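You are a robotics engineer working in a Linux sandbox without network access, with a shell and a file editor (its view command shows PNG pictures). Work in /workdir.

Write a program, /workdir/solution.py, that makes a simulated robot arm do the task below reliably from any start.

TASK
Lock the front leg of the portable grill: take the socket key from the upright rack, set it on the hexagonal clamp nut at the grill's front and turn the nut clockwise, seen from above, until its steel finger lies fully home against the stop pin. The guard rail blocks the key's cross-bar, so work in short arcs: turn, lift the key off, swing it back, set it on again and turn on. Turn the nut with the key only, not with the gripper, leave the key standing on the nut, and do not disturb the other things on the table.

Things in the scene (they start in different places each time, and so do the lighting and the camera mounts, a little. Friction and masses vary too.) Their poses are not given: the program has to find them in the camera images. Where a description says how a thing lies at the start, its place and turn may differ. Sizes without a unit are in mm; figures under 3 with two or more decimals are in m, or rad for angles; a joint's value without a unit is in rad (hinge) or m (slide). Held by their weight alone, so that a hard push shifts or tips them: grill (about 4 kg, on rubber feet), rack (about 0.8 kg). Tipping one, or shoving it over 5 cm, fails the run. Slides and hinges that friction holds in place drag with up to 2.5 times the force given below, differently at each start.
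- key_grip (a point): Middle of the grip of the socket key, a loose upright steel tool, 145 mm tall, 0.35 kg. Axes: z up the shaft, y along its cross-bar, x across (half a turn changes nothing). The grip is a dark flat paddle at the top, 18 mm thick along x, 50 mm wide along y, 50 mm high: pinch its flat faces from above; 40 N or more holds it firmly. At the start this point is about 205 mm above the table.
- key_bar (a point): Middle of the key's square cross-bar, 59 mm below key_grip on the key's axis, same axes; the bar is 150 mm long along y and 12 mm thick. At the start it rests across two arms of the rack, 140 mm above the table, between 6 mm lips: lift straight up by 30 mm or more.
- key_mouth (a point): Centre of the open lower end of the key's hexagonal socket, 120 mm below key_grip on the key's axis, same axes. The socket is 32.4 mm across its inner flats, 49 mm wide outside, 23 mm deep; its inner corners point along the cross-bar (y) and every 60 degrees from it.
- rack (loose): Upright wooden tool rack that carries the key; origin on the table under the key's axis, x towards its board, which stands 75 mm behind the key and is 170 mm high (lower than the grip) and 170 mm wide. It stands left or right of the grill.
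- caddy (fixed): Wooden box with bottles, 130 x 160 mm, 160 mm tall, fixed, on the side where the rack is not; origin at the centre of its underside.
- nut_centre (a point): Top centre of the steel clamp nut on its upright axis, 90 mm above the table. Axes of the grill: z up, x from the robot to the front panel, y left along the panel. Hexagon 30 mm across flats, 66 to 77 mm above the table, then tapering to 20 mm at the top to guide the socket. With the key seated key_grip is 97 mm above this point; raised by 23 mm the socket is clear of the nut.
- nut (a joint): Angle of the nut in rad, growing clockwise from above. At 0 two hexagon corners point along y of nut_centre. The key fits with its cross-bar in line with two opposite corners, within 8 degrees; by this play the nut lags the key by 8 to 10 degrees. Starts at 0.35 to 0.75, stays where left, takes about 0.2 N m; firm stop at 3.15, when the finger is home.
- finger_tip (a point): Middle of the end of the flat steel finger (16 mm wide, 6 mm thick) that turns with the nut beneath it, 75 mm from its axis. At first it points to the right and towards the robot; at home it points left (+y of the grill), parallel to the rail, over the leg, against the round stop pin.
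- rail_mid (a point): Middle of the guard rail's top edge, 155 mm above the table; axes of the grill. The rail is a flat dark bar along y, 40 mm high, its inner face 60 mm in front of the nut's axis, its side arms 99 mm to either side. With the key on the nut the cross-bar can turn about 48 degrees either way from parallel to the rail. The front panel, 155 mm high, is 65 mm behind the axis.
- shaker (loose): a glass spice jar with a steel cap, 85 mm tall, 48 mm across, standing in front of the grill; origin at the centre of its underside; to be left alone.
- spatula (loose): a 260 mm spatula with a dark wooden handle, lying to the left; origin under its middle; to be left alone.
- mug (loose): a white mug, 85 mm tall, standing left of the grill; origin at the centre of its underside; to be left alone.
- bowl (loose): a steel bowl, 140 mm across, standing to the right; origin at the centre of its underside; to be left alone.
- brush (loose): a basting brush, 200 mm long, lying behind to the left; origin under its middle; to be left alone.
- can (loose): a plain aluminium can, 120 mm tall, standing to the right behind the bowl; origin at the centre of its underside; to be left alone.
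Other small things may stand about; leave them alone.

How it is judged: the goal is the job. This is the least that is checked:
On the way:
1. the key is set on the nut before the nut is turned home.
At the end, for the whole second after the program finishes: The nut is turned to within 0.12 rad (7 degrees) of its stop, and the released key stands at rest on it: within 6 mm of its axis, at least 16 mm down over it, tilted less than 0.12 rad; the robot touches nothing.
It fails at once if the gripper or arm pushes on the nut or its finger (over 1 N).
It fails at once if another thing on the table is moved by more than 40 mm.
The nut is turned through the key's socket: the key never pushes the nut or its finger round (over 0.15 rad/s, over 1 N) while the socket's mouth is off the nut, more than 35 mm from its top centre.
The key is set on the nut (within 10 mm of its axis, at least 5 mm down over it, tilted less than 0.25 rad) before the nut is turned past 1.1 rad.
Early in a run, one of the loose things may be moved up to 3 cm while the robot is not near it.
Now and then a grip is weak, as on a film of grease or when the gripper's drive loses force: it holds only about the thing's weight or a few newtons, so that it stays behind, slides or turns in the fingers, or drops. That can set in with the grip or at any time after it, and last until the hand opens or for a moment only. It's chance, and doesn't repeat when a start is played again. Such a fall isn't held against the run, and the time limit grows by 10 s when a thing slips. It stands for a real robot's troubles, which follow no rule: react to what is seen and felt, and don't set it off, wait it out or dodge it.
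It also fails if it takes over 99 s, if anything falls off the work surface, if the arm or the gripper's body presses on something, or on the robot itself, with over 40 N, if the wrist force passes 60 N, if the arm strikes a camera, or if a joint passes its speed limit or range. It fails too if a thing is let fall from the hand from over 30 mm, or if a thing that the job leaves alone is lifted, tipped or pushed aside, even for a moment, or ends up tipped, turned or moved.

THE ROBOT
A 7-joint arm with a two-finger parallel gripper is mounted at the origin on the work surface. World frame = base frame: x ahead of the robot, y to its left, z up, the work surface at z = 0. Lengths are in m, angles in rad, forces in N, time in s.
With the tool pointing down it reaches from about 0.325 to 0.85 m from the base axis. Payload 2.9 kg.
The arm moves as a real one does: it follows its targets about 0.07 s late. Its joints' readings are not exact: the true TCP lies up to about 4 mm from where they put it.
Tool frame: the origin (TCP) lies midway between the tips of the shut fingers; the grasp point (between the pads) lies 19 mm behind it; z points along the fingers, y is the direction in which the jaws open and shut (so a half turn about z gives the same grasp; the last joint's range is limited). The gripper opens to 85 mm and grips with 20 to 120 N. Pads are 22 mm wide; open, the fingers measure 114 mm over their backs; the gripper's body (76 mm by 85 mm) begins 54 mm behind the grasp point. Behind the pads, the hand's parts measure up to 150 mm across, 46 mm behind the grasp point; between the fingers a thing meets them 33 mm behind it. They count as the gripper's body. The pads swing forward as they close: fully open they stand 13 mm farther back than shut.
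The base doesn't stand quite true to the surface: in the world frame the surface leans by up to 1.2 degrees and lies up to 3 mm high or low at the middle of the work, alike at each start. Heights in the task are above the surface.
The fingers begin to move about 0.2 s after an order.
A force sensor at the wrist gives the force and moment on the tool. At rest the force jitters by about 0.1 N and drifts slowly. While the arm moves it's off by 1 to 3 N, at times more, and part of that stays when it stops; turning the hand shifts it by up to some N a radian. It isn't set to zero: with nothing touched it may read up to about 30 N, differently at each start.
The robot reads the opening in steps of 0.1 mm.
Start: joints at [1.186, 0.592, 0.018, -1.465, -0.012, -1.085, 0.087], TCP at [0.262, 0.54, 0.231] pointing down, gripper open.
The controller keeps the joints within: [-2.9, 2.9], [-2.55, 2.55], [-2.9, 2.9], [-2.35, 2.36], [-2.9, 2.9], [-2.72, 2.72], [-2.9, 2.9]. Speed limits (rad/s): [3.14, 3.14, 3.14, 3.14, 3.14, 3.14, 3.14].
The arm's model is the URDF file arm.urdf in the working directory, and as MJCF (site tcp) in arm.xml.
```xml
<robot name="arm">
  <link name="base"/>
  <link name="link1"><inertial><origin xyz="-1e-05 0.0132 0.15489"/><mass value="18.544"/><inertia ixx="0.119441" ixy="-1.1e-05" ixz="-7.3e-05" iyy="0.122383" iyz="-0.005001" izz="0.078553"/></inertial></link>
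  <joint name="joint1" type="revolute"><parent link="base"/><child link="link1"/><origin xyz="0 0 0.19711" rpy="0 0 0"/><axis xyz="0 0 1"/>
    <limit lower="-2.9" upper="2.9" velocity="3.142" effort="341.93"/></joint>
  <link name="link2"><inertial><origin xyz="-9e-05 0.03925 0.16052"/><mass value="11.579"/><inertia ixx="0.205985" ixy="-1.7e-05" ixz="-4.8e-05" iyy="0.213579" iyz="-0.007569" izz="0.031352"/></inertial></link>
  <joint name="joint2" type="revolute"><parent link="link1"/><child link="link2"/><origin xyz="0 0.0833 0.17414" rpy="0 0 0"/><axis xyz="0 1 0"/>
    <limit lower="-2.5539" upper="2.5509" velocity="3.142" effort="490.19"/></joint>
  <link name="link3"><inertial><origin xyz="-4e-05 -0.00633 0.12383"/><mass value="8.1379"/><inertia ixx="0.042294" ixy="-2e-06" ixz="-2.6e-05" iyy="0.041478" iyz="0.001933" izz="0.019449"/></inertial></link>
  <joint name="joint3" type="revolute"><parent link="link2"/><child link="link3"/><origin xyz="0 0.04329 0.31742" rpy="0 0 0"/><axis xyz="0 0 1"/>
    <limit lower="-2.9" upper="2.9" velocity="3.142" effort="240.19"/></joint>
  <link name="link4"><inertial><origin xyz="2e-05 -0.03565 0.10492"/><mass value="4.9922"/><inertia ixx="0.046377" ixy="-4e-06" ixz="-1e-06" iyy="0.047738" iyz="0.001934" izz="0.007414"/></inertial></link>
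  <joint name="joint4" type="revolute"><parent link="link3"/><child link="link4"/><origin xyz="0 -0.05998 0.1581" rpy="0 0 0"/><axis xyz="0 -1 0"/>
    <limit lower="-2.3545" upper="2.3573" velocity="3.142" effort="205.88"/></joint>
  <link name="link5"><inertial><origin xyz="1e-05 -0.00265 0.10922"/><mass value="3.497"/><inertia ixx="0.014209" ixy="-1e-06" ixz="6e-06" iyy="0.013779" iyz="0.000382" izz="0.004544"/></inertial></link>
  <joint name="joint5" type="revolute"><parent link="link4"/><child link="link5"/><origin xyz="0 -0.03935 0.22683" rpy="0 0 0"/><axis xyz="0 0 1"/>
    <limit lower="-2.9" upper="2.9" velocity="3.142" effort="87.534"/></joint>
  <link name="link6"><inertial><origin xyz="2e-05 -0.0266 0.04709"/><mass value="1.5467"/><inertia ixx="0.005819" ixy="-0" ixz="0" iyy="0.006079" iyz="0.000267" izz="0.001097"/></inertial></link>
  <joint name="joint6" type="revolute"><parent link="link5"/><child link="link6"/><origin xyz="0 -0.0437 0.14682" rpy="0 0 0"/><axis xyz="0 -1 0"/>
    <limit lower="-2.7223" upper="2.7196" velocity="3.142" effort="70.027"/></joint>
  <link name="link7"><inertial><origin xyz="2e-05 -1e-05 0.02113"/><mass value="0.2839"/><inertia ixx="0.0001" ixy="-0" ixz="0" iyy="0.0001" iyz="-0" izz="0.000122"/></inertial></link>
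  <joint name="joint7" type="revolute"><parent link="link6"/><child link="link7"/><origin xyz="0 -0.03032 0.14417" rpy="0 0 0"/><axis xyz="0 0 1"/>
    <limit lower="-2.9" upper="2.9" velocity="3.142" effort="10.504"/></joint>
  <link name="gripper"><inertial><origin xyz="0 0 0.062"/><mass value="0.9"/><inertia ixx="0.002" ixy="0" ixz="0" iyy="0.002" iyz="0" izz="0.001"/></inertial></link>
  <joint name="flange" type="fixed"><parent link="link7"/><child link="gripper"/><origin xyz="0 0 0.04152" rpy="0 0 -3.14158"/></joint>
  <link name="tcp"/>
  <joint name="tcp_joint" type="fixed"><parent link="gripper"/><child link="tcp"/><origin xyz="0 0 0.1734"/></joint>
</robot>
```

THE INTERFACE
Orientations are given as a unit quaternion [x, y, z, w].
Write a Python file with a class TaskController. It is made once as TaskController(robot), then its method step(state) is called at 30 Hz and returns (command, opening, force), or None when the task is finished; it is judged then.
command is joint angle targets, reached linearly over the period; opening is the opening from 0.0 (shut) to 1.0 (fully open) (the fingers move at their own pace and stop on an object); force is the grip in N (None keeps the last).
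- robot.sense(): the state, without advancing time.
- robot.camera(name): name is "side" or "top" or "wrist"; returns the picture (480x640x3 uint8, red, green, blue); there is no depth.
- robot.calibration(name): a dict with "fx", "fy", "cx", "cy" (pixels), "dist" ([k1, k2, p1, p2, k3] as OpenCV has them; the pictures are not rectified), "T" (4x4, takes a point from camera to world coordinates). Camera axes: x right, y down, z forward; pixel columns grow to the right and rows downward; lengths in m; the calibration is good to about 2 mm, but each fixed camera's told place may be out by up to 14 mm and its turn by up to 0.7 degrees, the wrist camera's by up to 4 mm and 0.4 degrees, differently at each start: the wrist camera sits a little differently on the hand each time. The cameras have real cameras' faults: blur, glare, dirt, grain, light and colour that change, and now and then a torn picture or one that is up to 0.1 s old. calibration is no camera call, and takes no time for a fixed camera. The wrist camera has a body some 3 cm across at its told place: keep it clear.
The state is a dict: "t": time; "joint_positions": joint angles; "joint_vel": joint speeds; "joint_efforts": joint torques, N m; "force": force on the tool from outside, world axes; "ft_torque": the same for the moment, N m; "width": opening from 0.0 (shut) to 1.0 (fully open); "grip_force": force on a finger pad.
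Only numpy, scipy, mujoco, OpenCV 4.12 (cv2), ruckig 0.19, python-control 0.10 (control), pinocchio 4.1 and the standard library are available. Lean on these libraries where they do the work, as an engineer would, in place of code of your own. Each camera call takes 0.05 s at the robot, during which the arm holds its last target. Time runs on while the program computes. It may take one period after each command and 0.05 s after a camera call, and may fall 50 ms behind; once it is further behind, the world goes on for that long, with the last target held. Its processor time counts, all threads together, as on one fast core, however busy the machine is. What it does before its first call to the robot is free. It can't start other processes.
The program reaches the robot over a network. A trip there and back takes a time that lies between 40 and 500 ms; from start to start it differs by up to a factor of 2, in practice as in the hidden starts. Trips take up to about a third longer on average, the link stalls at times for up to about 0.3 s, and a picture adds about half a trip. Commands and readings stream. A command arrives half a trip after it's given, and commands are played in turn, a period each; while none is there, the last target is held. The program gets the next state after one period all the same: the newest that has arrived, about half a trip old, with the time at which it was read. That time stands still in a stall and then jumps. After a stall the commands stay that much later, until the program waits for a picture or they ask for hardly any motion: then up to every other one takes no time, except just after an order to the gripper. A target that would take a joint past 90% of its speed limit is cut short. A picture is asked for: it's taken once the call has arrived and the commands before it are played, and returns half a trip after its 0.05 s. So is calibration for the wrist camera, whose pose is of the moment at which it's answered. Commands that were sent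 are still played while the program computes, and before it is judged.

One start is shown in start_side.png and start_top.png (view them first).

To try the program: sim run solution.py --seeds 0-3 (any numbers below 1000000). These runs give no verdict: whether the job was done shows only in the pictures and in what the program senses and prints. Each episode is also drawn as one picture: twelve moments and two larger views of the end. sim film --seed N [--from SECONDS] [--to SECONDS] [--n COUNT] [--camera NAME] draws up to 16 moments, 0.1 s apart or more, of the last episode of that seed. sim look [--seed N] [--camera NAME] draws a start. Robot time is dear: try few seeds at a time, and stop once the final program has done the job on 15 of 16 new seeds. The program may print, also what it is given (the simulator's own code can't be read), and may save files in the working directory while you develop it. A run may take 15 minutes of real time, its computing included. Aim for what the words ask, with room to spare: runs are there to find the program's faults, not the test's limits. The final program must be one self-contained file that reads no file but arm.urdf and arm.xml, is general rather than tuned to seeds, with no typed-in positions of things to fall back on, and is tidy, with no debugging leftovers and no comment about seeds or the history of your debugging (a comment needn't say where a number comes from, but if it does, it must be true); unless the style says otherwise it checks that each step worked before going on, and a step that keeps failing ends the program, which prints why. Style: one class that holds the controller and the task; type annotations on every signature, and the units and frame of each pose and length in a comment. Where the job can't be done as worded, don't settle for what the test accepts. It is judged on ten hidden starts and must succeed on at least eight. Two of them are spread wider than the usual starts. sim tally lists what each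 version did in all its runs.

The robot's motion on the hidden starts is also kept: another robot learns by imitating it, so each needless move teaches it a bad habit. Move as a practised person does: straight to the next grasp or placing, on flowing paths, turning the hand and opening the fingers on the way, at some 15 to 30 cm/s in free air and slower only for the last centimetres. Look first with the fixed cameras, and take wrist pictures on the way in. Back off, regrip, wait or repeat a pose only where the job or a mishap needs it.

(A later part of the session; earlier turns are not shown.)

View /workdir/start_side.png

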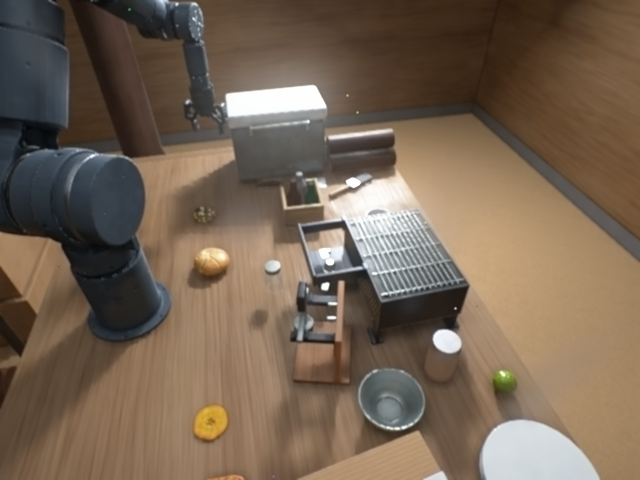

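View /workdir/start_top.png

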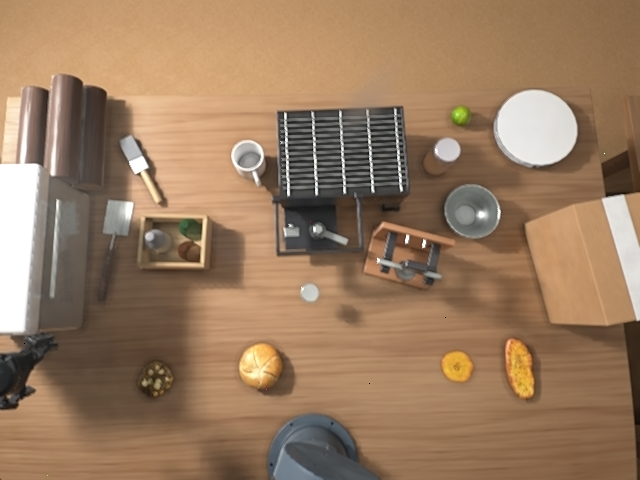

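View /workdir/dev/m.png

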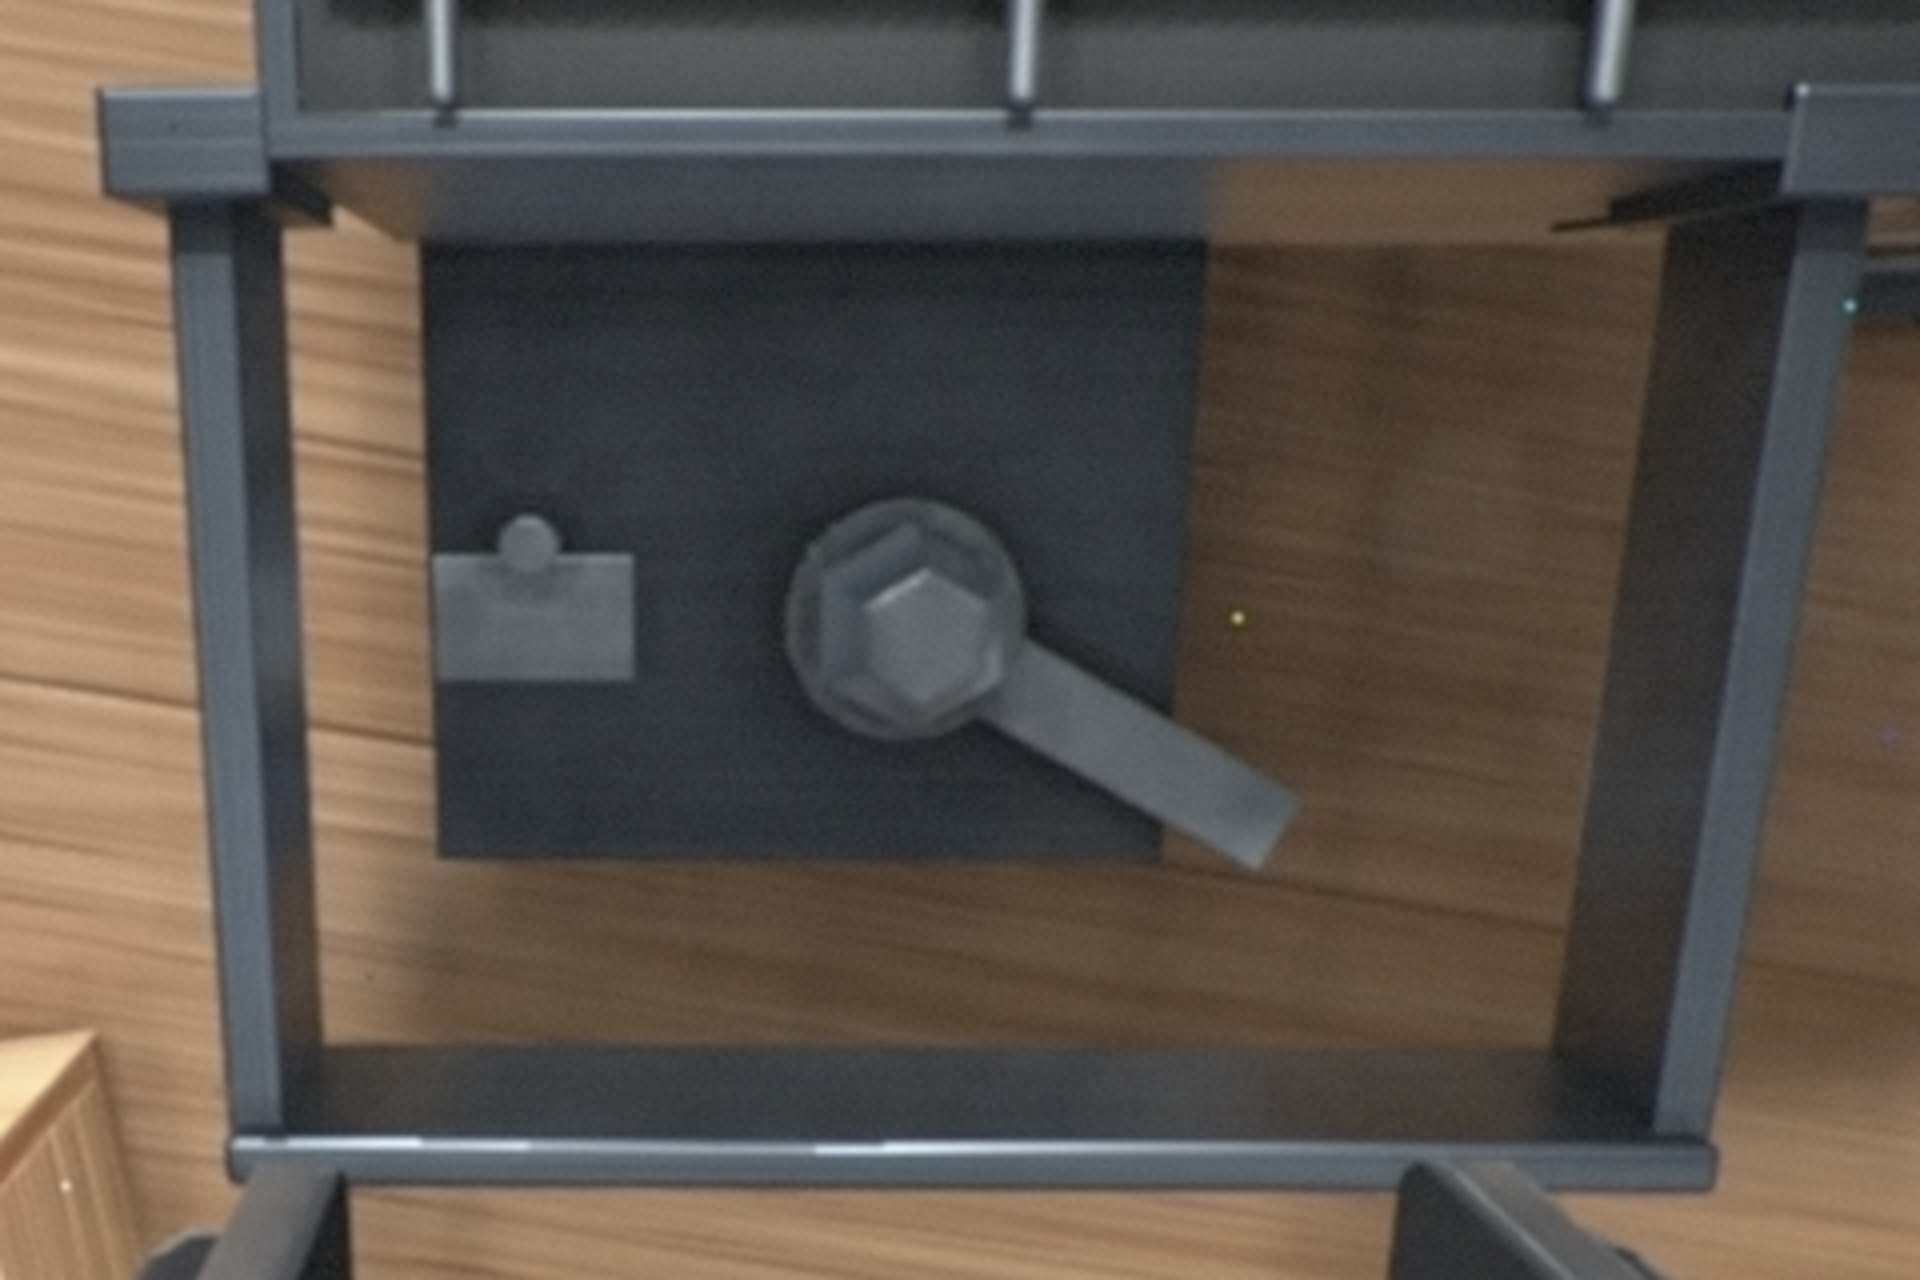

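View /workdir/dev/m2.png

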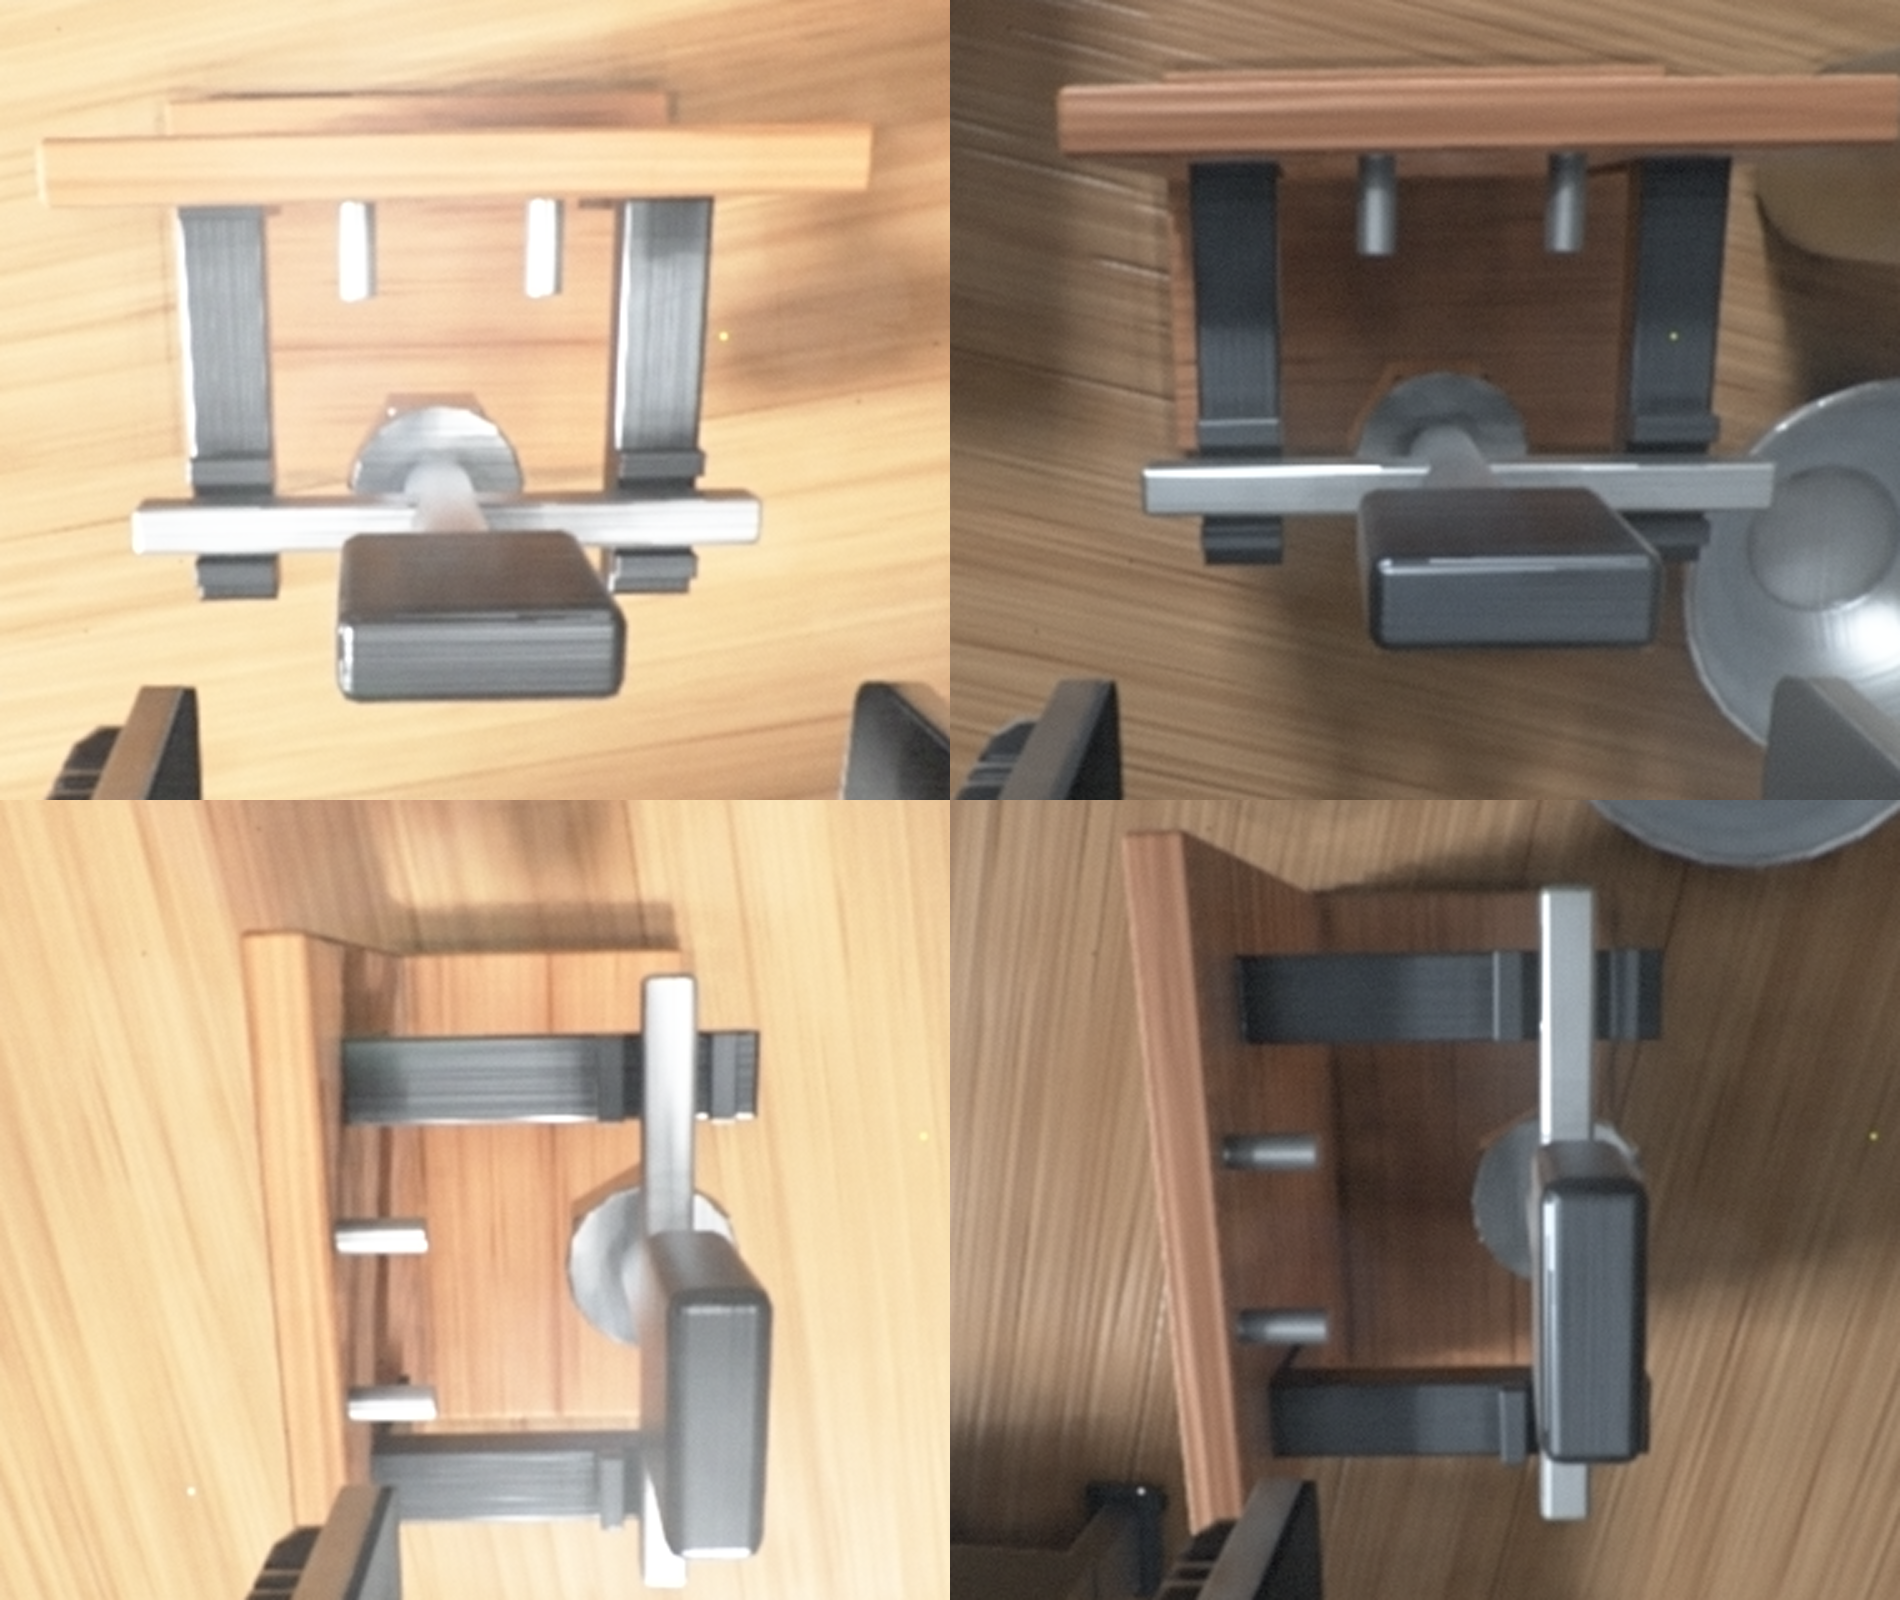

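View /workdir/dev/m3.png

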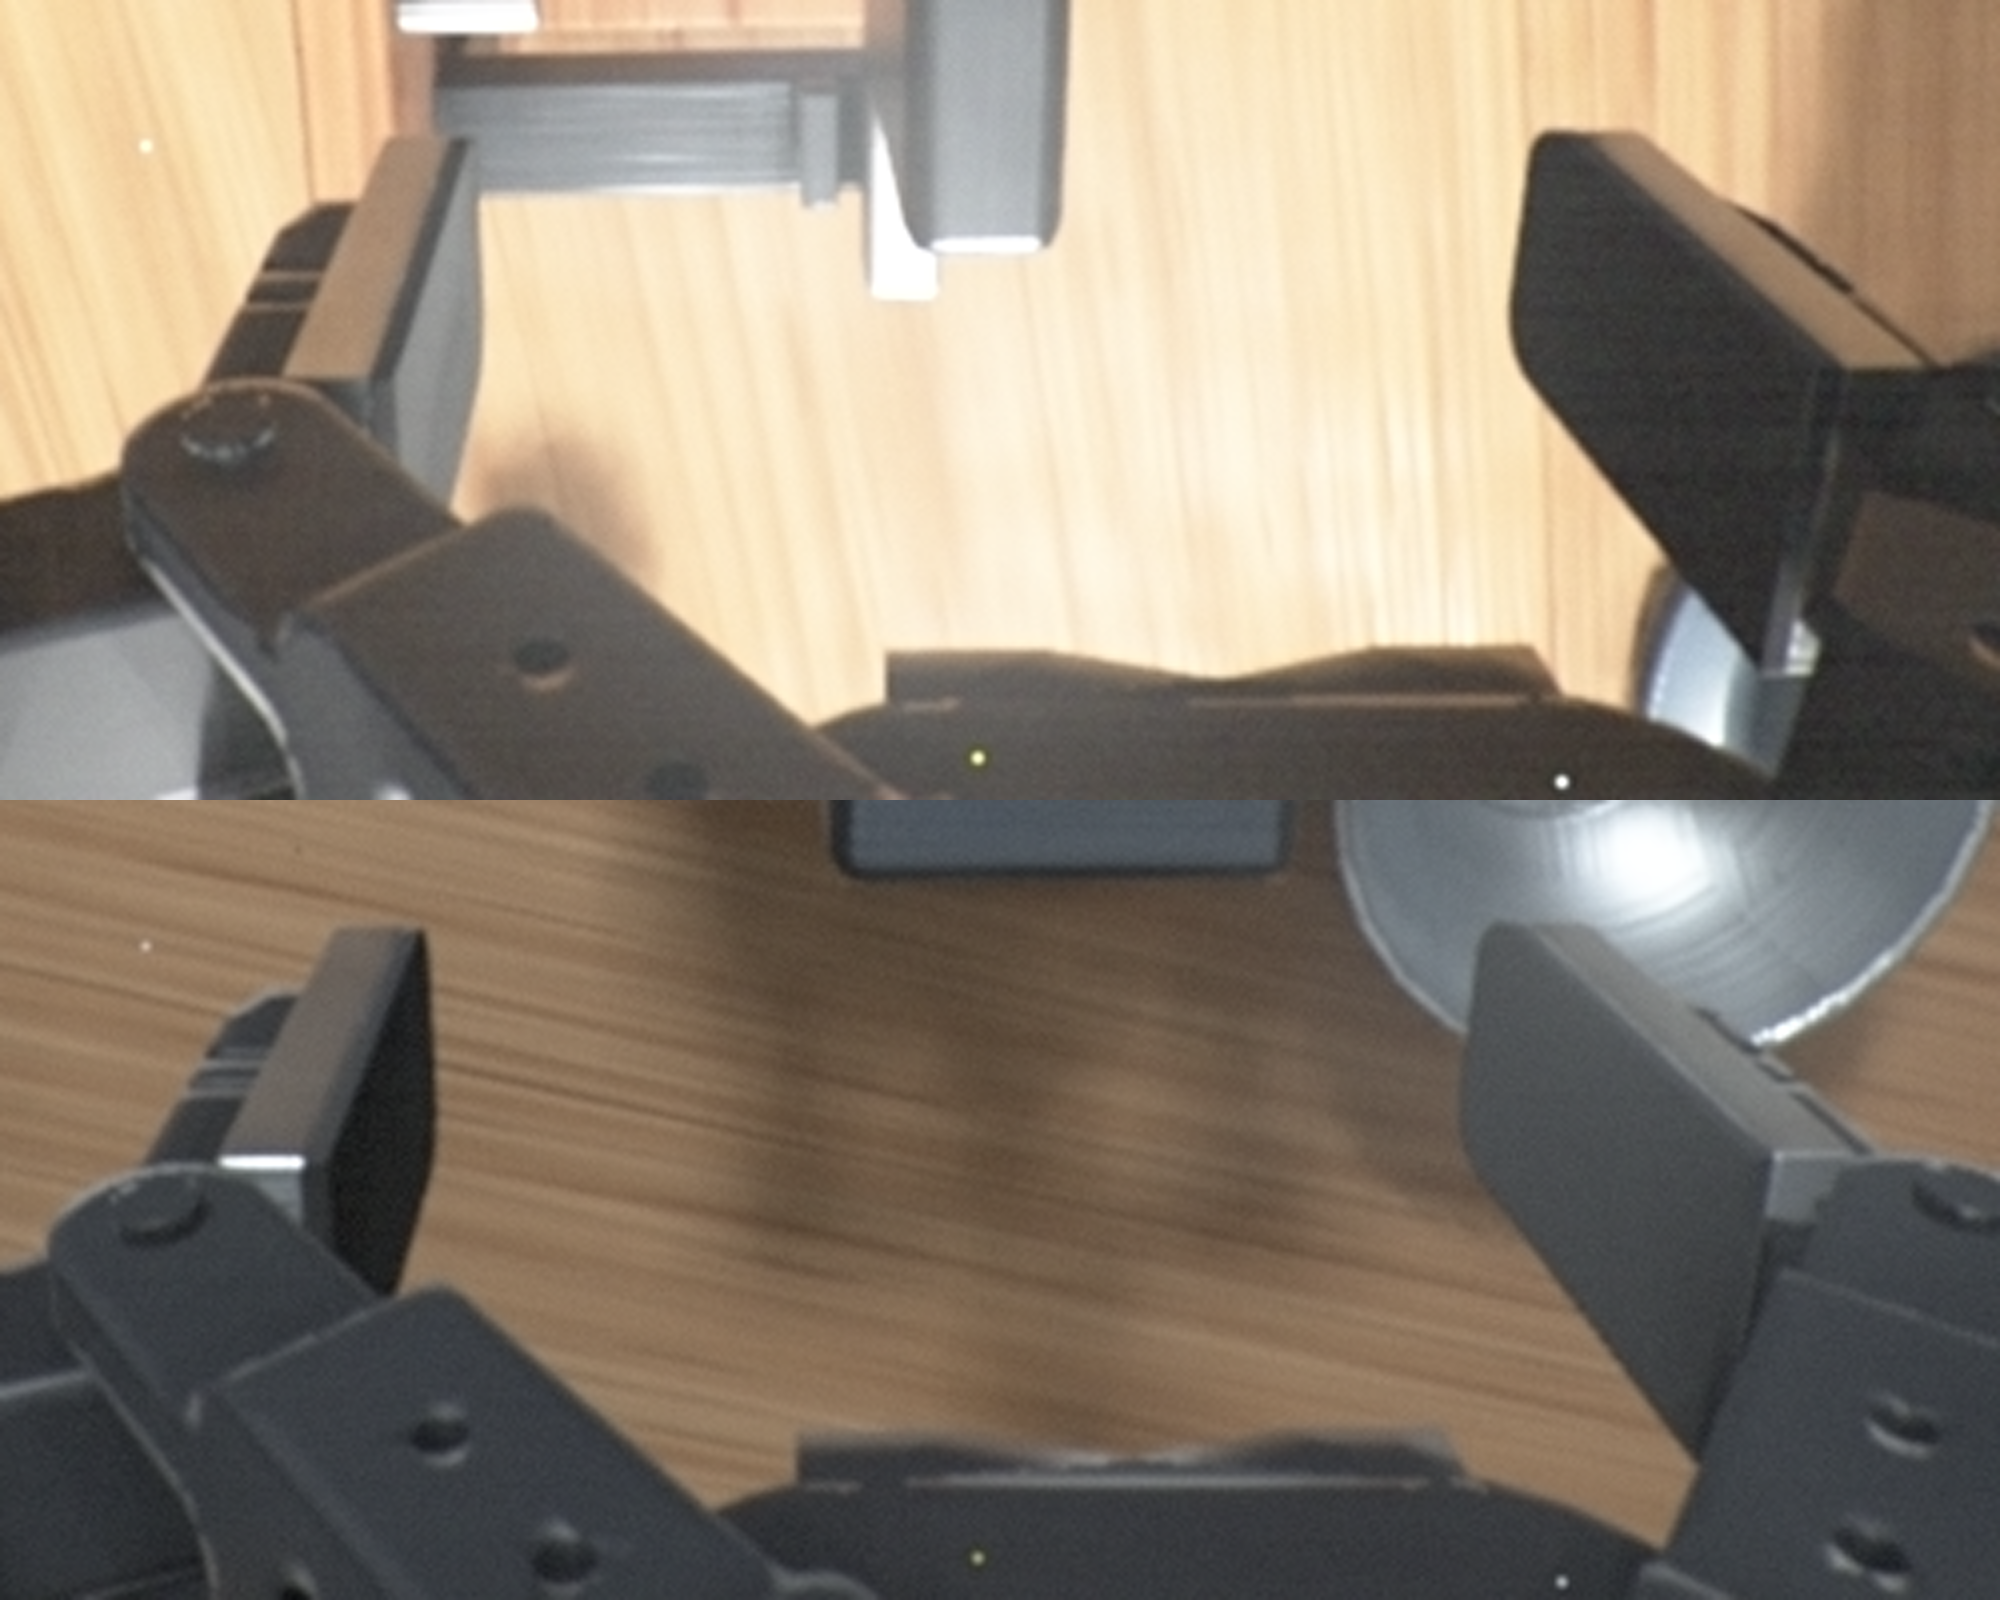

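```bash
cd /workdir/dev; python -c "
from common import *
P=[pickle.load(open(f'p1_{s}.pkl','rb'))[1] for s in (0,1)]
c=P[1][3][1]
def b(u,v,z): return back(c,[(160+u/4-.375,20+v/4-.375)],z)[0]
A,B=b(228,1187,.155),b(1715,1190,.155); print(A,B,np.linalg.norm(A-B))
ey=(A-B)/np.linalg.norm(A-B); ex=np.cross(ey,[0,0,1]); o=b(925,635,.09); print(o,np.arctan2(ex[1],ex[0]))
R=np.array([ex,ey,[0,0,1]])
for n,(u,v,z) in dict(railL=(228,1187,.155),railR=(1715,1190,.155),railin=(900,1138,.155),railbot=(900,1046,.115),armLo=(170,210,.155),armLi=(230,210,.155),armLb=(283,230,.115),armRo=(1868,205,.155),armRi=(1802,205,.155),postL0=(98,90,.158),postL1=(270,195,.158),postR=(1785,192,.158),panel=(900,157,.155),panelin=(900,112,.155),wallL=(258,50,.155),pl0=(438,858,.05),pl1=(1162,860,.05),pl2=(422,240,.05),pl3=(1208,240,.05),leg0=(436,555,.055),leg1=(634,680,.055),pin=(528,545,.07),pinr=(558,545,.07),col0=(786,620,.066),col1=(1026,620,.066),col2=(905,498,.066),col3=(900,742,.066),f0=(1302,800,.062),f1=(1258,872,.062)).items(): print(n,1000*R@(b(u,v,z)-o*[1,1,0]))
c=P[1][8][1]
def b(u,v,z): return back(c,[(180+(u-950)/2.5-.3,40+v/2.5-.3)],z)[0]
A,B=b(1143,490,.152),b(1775,487,.152); print(A,B,np.linalg.norm(A-B))
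ey=(A-B)/np.linalg.norm(A-B); ex=np.cross(ey,[0,0,1]); o=(A+B)/2; print(o,np.arctan2(ex[1],ex[0]))
R=np.array([ex,ey,[0,0,1]])
for n,(u,v,z) in dict(b0=(1060,87,.17),b1=(1060,153,.17),aL0=(1192,163,.14),aL1=(1277,163,.14),aL2=(1205,562,.14),aR0=(1642,160,.14),aR1=(1730,160,.14),lip=(1200,420,.146),lip2=(1200,443,.146),peg0=(1358,252,.15),peg1=(1395,252,.15),peg2=(1546,250,.15),s0=(1442,373,.115),s1=(1356,450,.115),s2=(1527,450,.115),p0=(1372,645,.23),p1=(1660,560,.23),base=(1168,72,.012),base2=(1178,450,.012)).items(): print(n,1000*R@(b(u,v,z)-o*[1,1,0]))
o=[]
for f in sorted(glob.glob('p0_*')):
    d=pickle.load(open(f,'rb'))
    for cc,pts in ((d['top'][1],[(333,66),(455,86),(444,171),(316,150)]),): print(back(cc,pts,.155))
    break
"
```

```text
[0.5266 0.2251 0.155 ] [0.5594 0.022  0.155 ] 0.20574259976800327
[0.61   0.1343 0.09  ] 0.16019156326302963
railL [-67.9216 102.9494 155.    ]
railR [ -67.9216 -102.7932  155.    ]
railin [-60.2508  10.8402 155.    ]
railbot [-62.0625   5.0152 115.    ]
armLo [ 58.3068 102.4285 155.    ]
armLi [ 58.3087  95.2994 155.    ]
armLb [ 59.7942  96.9639 115.    ]
armRo [ 60.0639 -99.567  155.    ]
armRi [ 60.0142 -91.6724 155.    ]
postL0 [ 71.0206 109.126  158.    ]
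postL1 [ 59.652   89.8594 158.    ]
postR [ 61.0948 -87.511  158.    ]
panel [ 64.4572  16.1328 155.    ]
panelin [ 69.3871  16.3331 155.    ]
wallL [ 75.8223  91.0756 155.    ]
pl0 [-48.4121  85.4186  50.    ]
pl1 [-48.2753 -54.5106  50.    ]
pl2 [64.2117 85.2676 50.    ]
pl3 [ 64.9755 -53.4819  50.    ]
leg0 [ 9.7154 83.6494 55.    ]
leg1 [-12.9776  47.676   55.    ]
pin [12.6992 65.9636 70.    ]
pinr [12.7165 60.787  70.    ]
col0 [-0.506  20.7877 66.    ]
col1 [ -0.29   -21.7194  66.    ]
col2 [20.738   0.6301 66.    ]
col3 [-22.3189  -0.3146  66.    ]
f0 [-33.5888 -75.8014  62.    ]
f1 [-47.3953 -68.9721  62.    ]
[ 0.5646 -0.1723  0.152 ] [ 0.6014 -0.32    0.152 ] 0.1521732238574747
[ 0.583  -0.2462  0.152 ] 0.24444505171182362
b0 [ 89.4734  86.5916 170.    ]
b1 [ 76.6492  87.373  170.    ]
aL0 [ 75.5406  63.1392 140.    ]
aL1 [ 75.4264  43.352  140.    ]
aL2 [-22.339   62.8653 140.    ]
aR0 [ 75.8533 -41.7224 140.    ]
aR1 [ 75.8409 -62.3447 140.    ]
lip [ 15.8398  62.4627 146.    ]
lip2 [ 10.1582  62.6309 146.    ]
peg0 [ 55.4853  24.8421 150.    ]
peg1 [ 55.4507  16.3871 150.    ]
peg2 [ 55.79   -18.1496 150.    ]
s0 [ 22.2351   0.3053 115.    ]
s1 [  1.2218  23.1595 115.    ]
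s2 [  1.0053 -23.5387 115.    ]
p0 [ -7.2207  25.9179 230.    ]
p1 [  7.9387 -22.5584 230.    ]
base [109.7706  82.785   12.    ]
base2 [-21.7148  83.8735  12.    ]
[[ 0.932  -0.054   0.155 ]
 [ 0.8804 -0.3516  0.155 ]
 [ 0.6657 -0.3173  0.155 ]
 [ 0.7164 -0.0128  0.155 ]]
```

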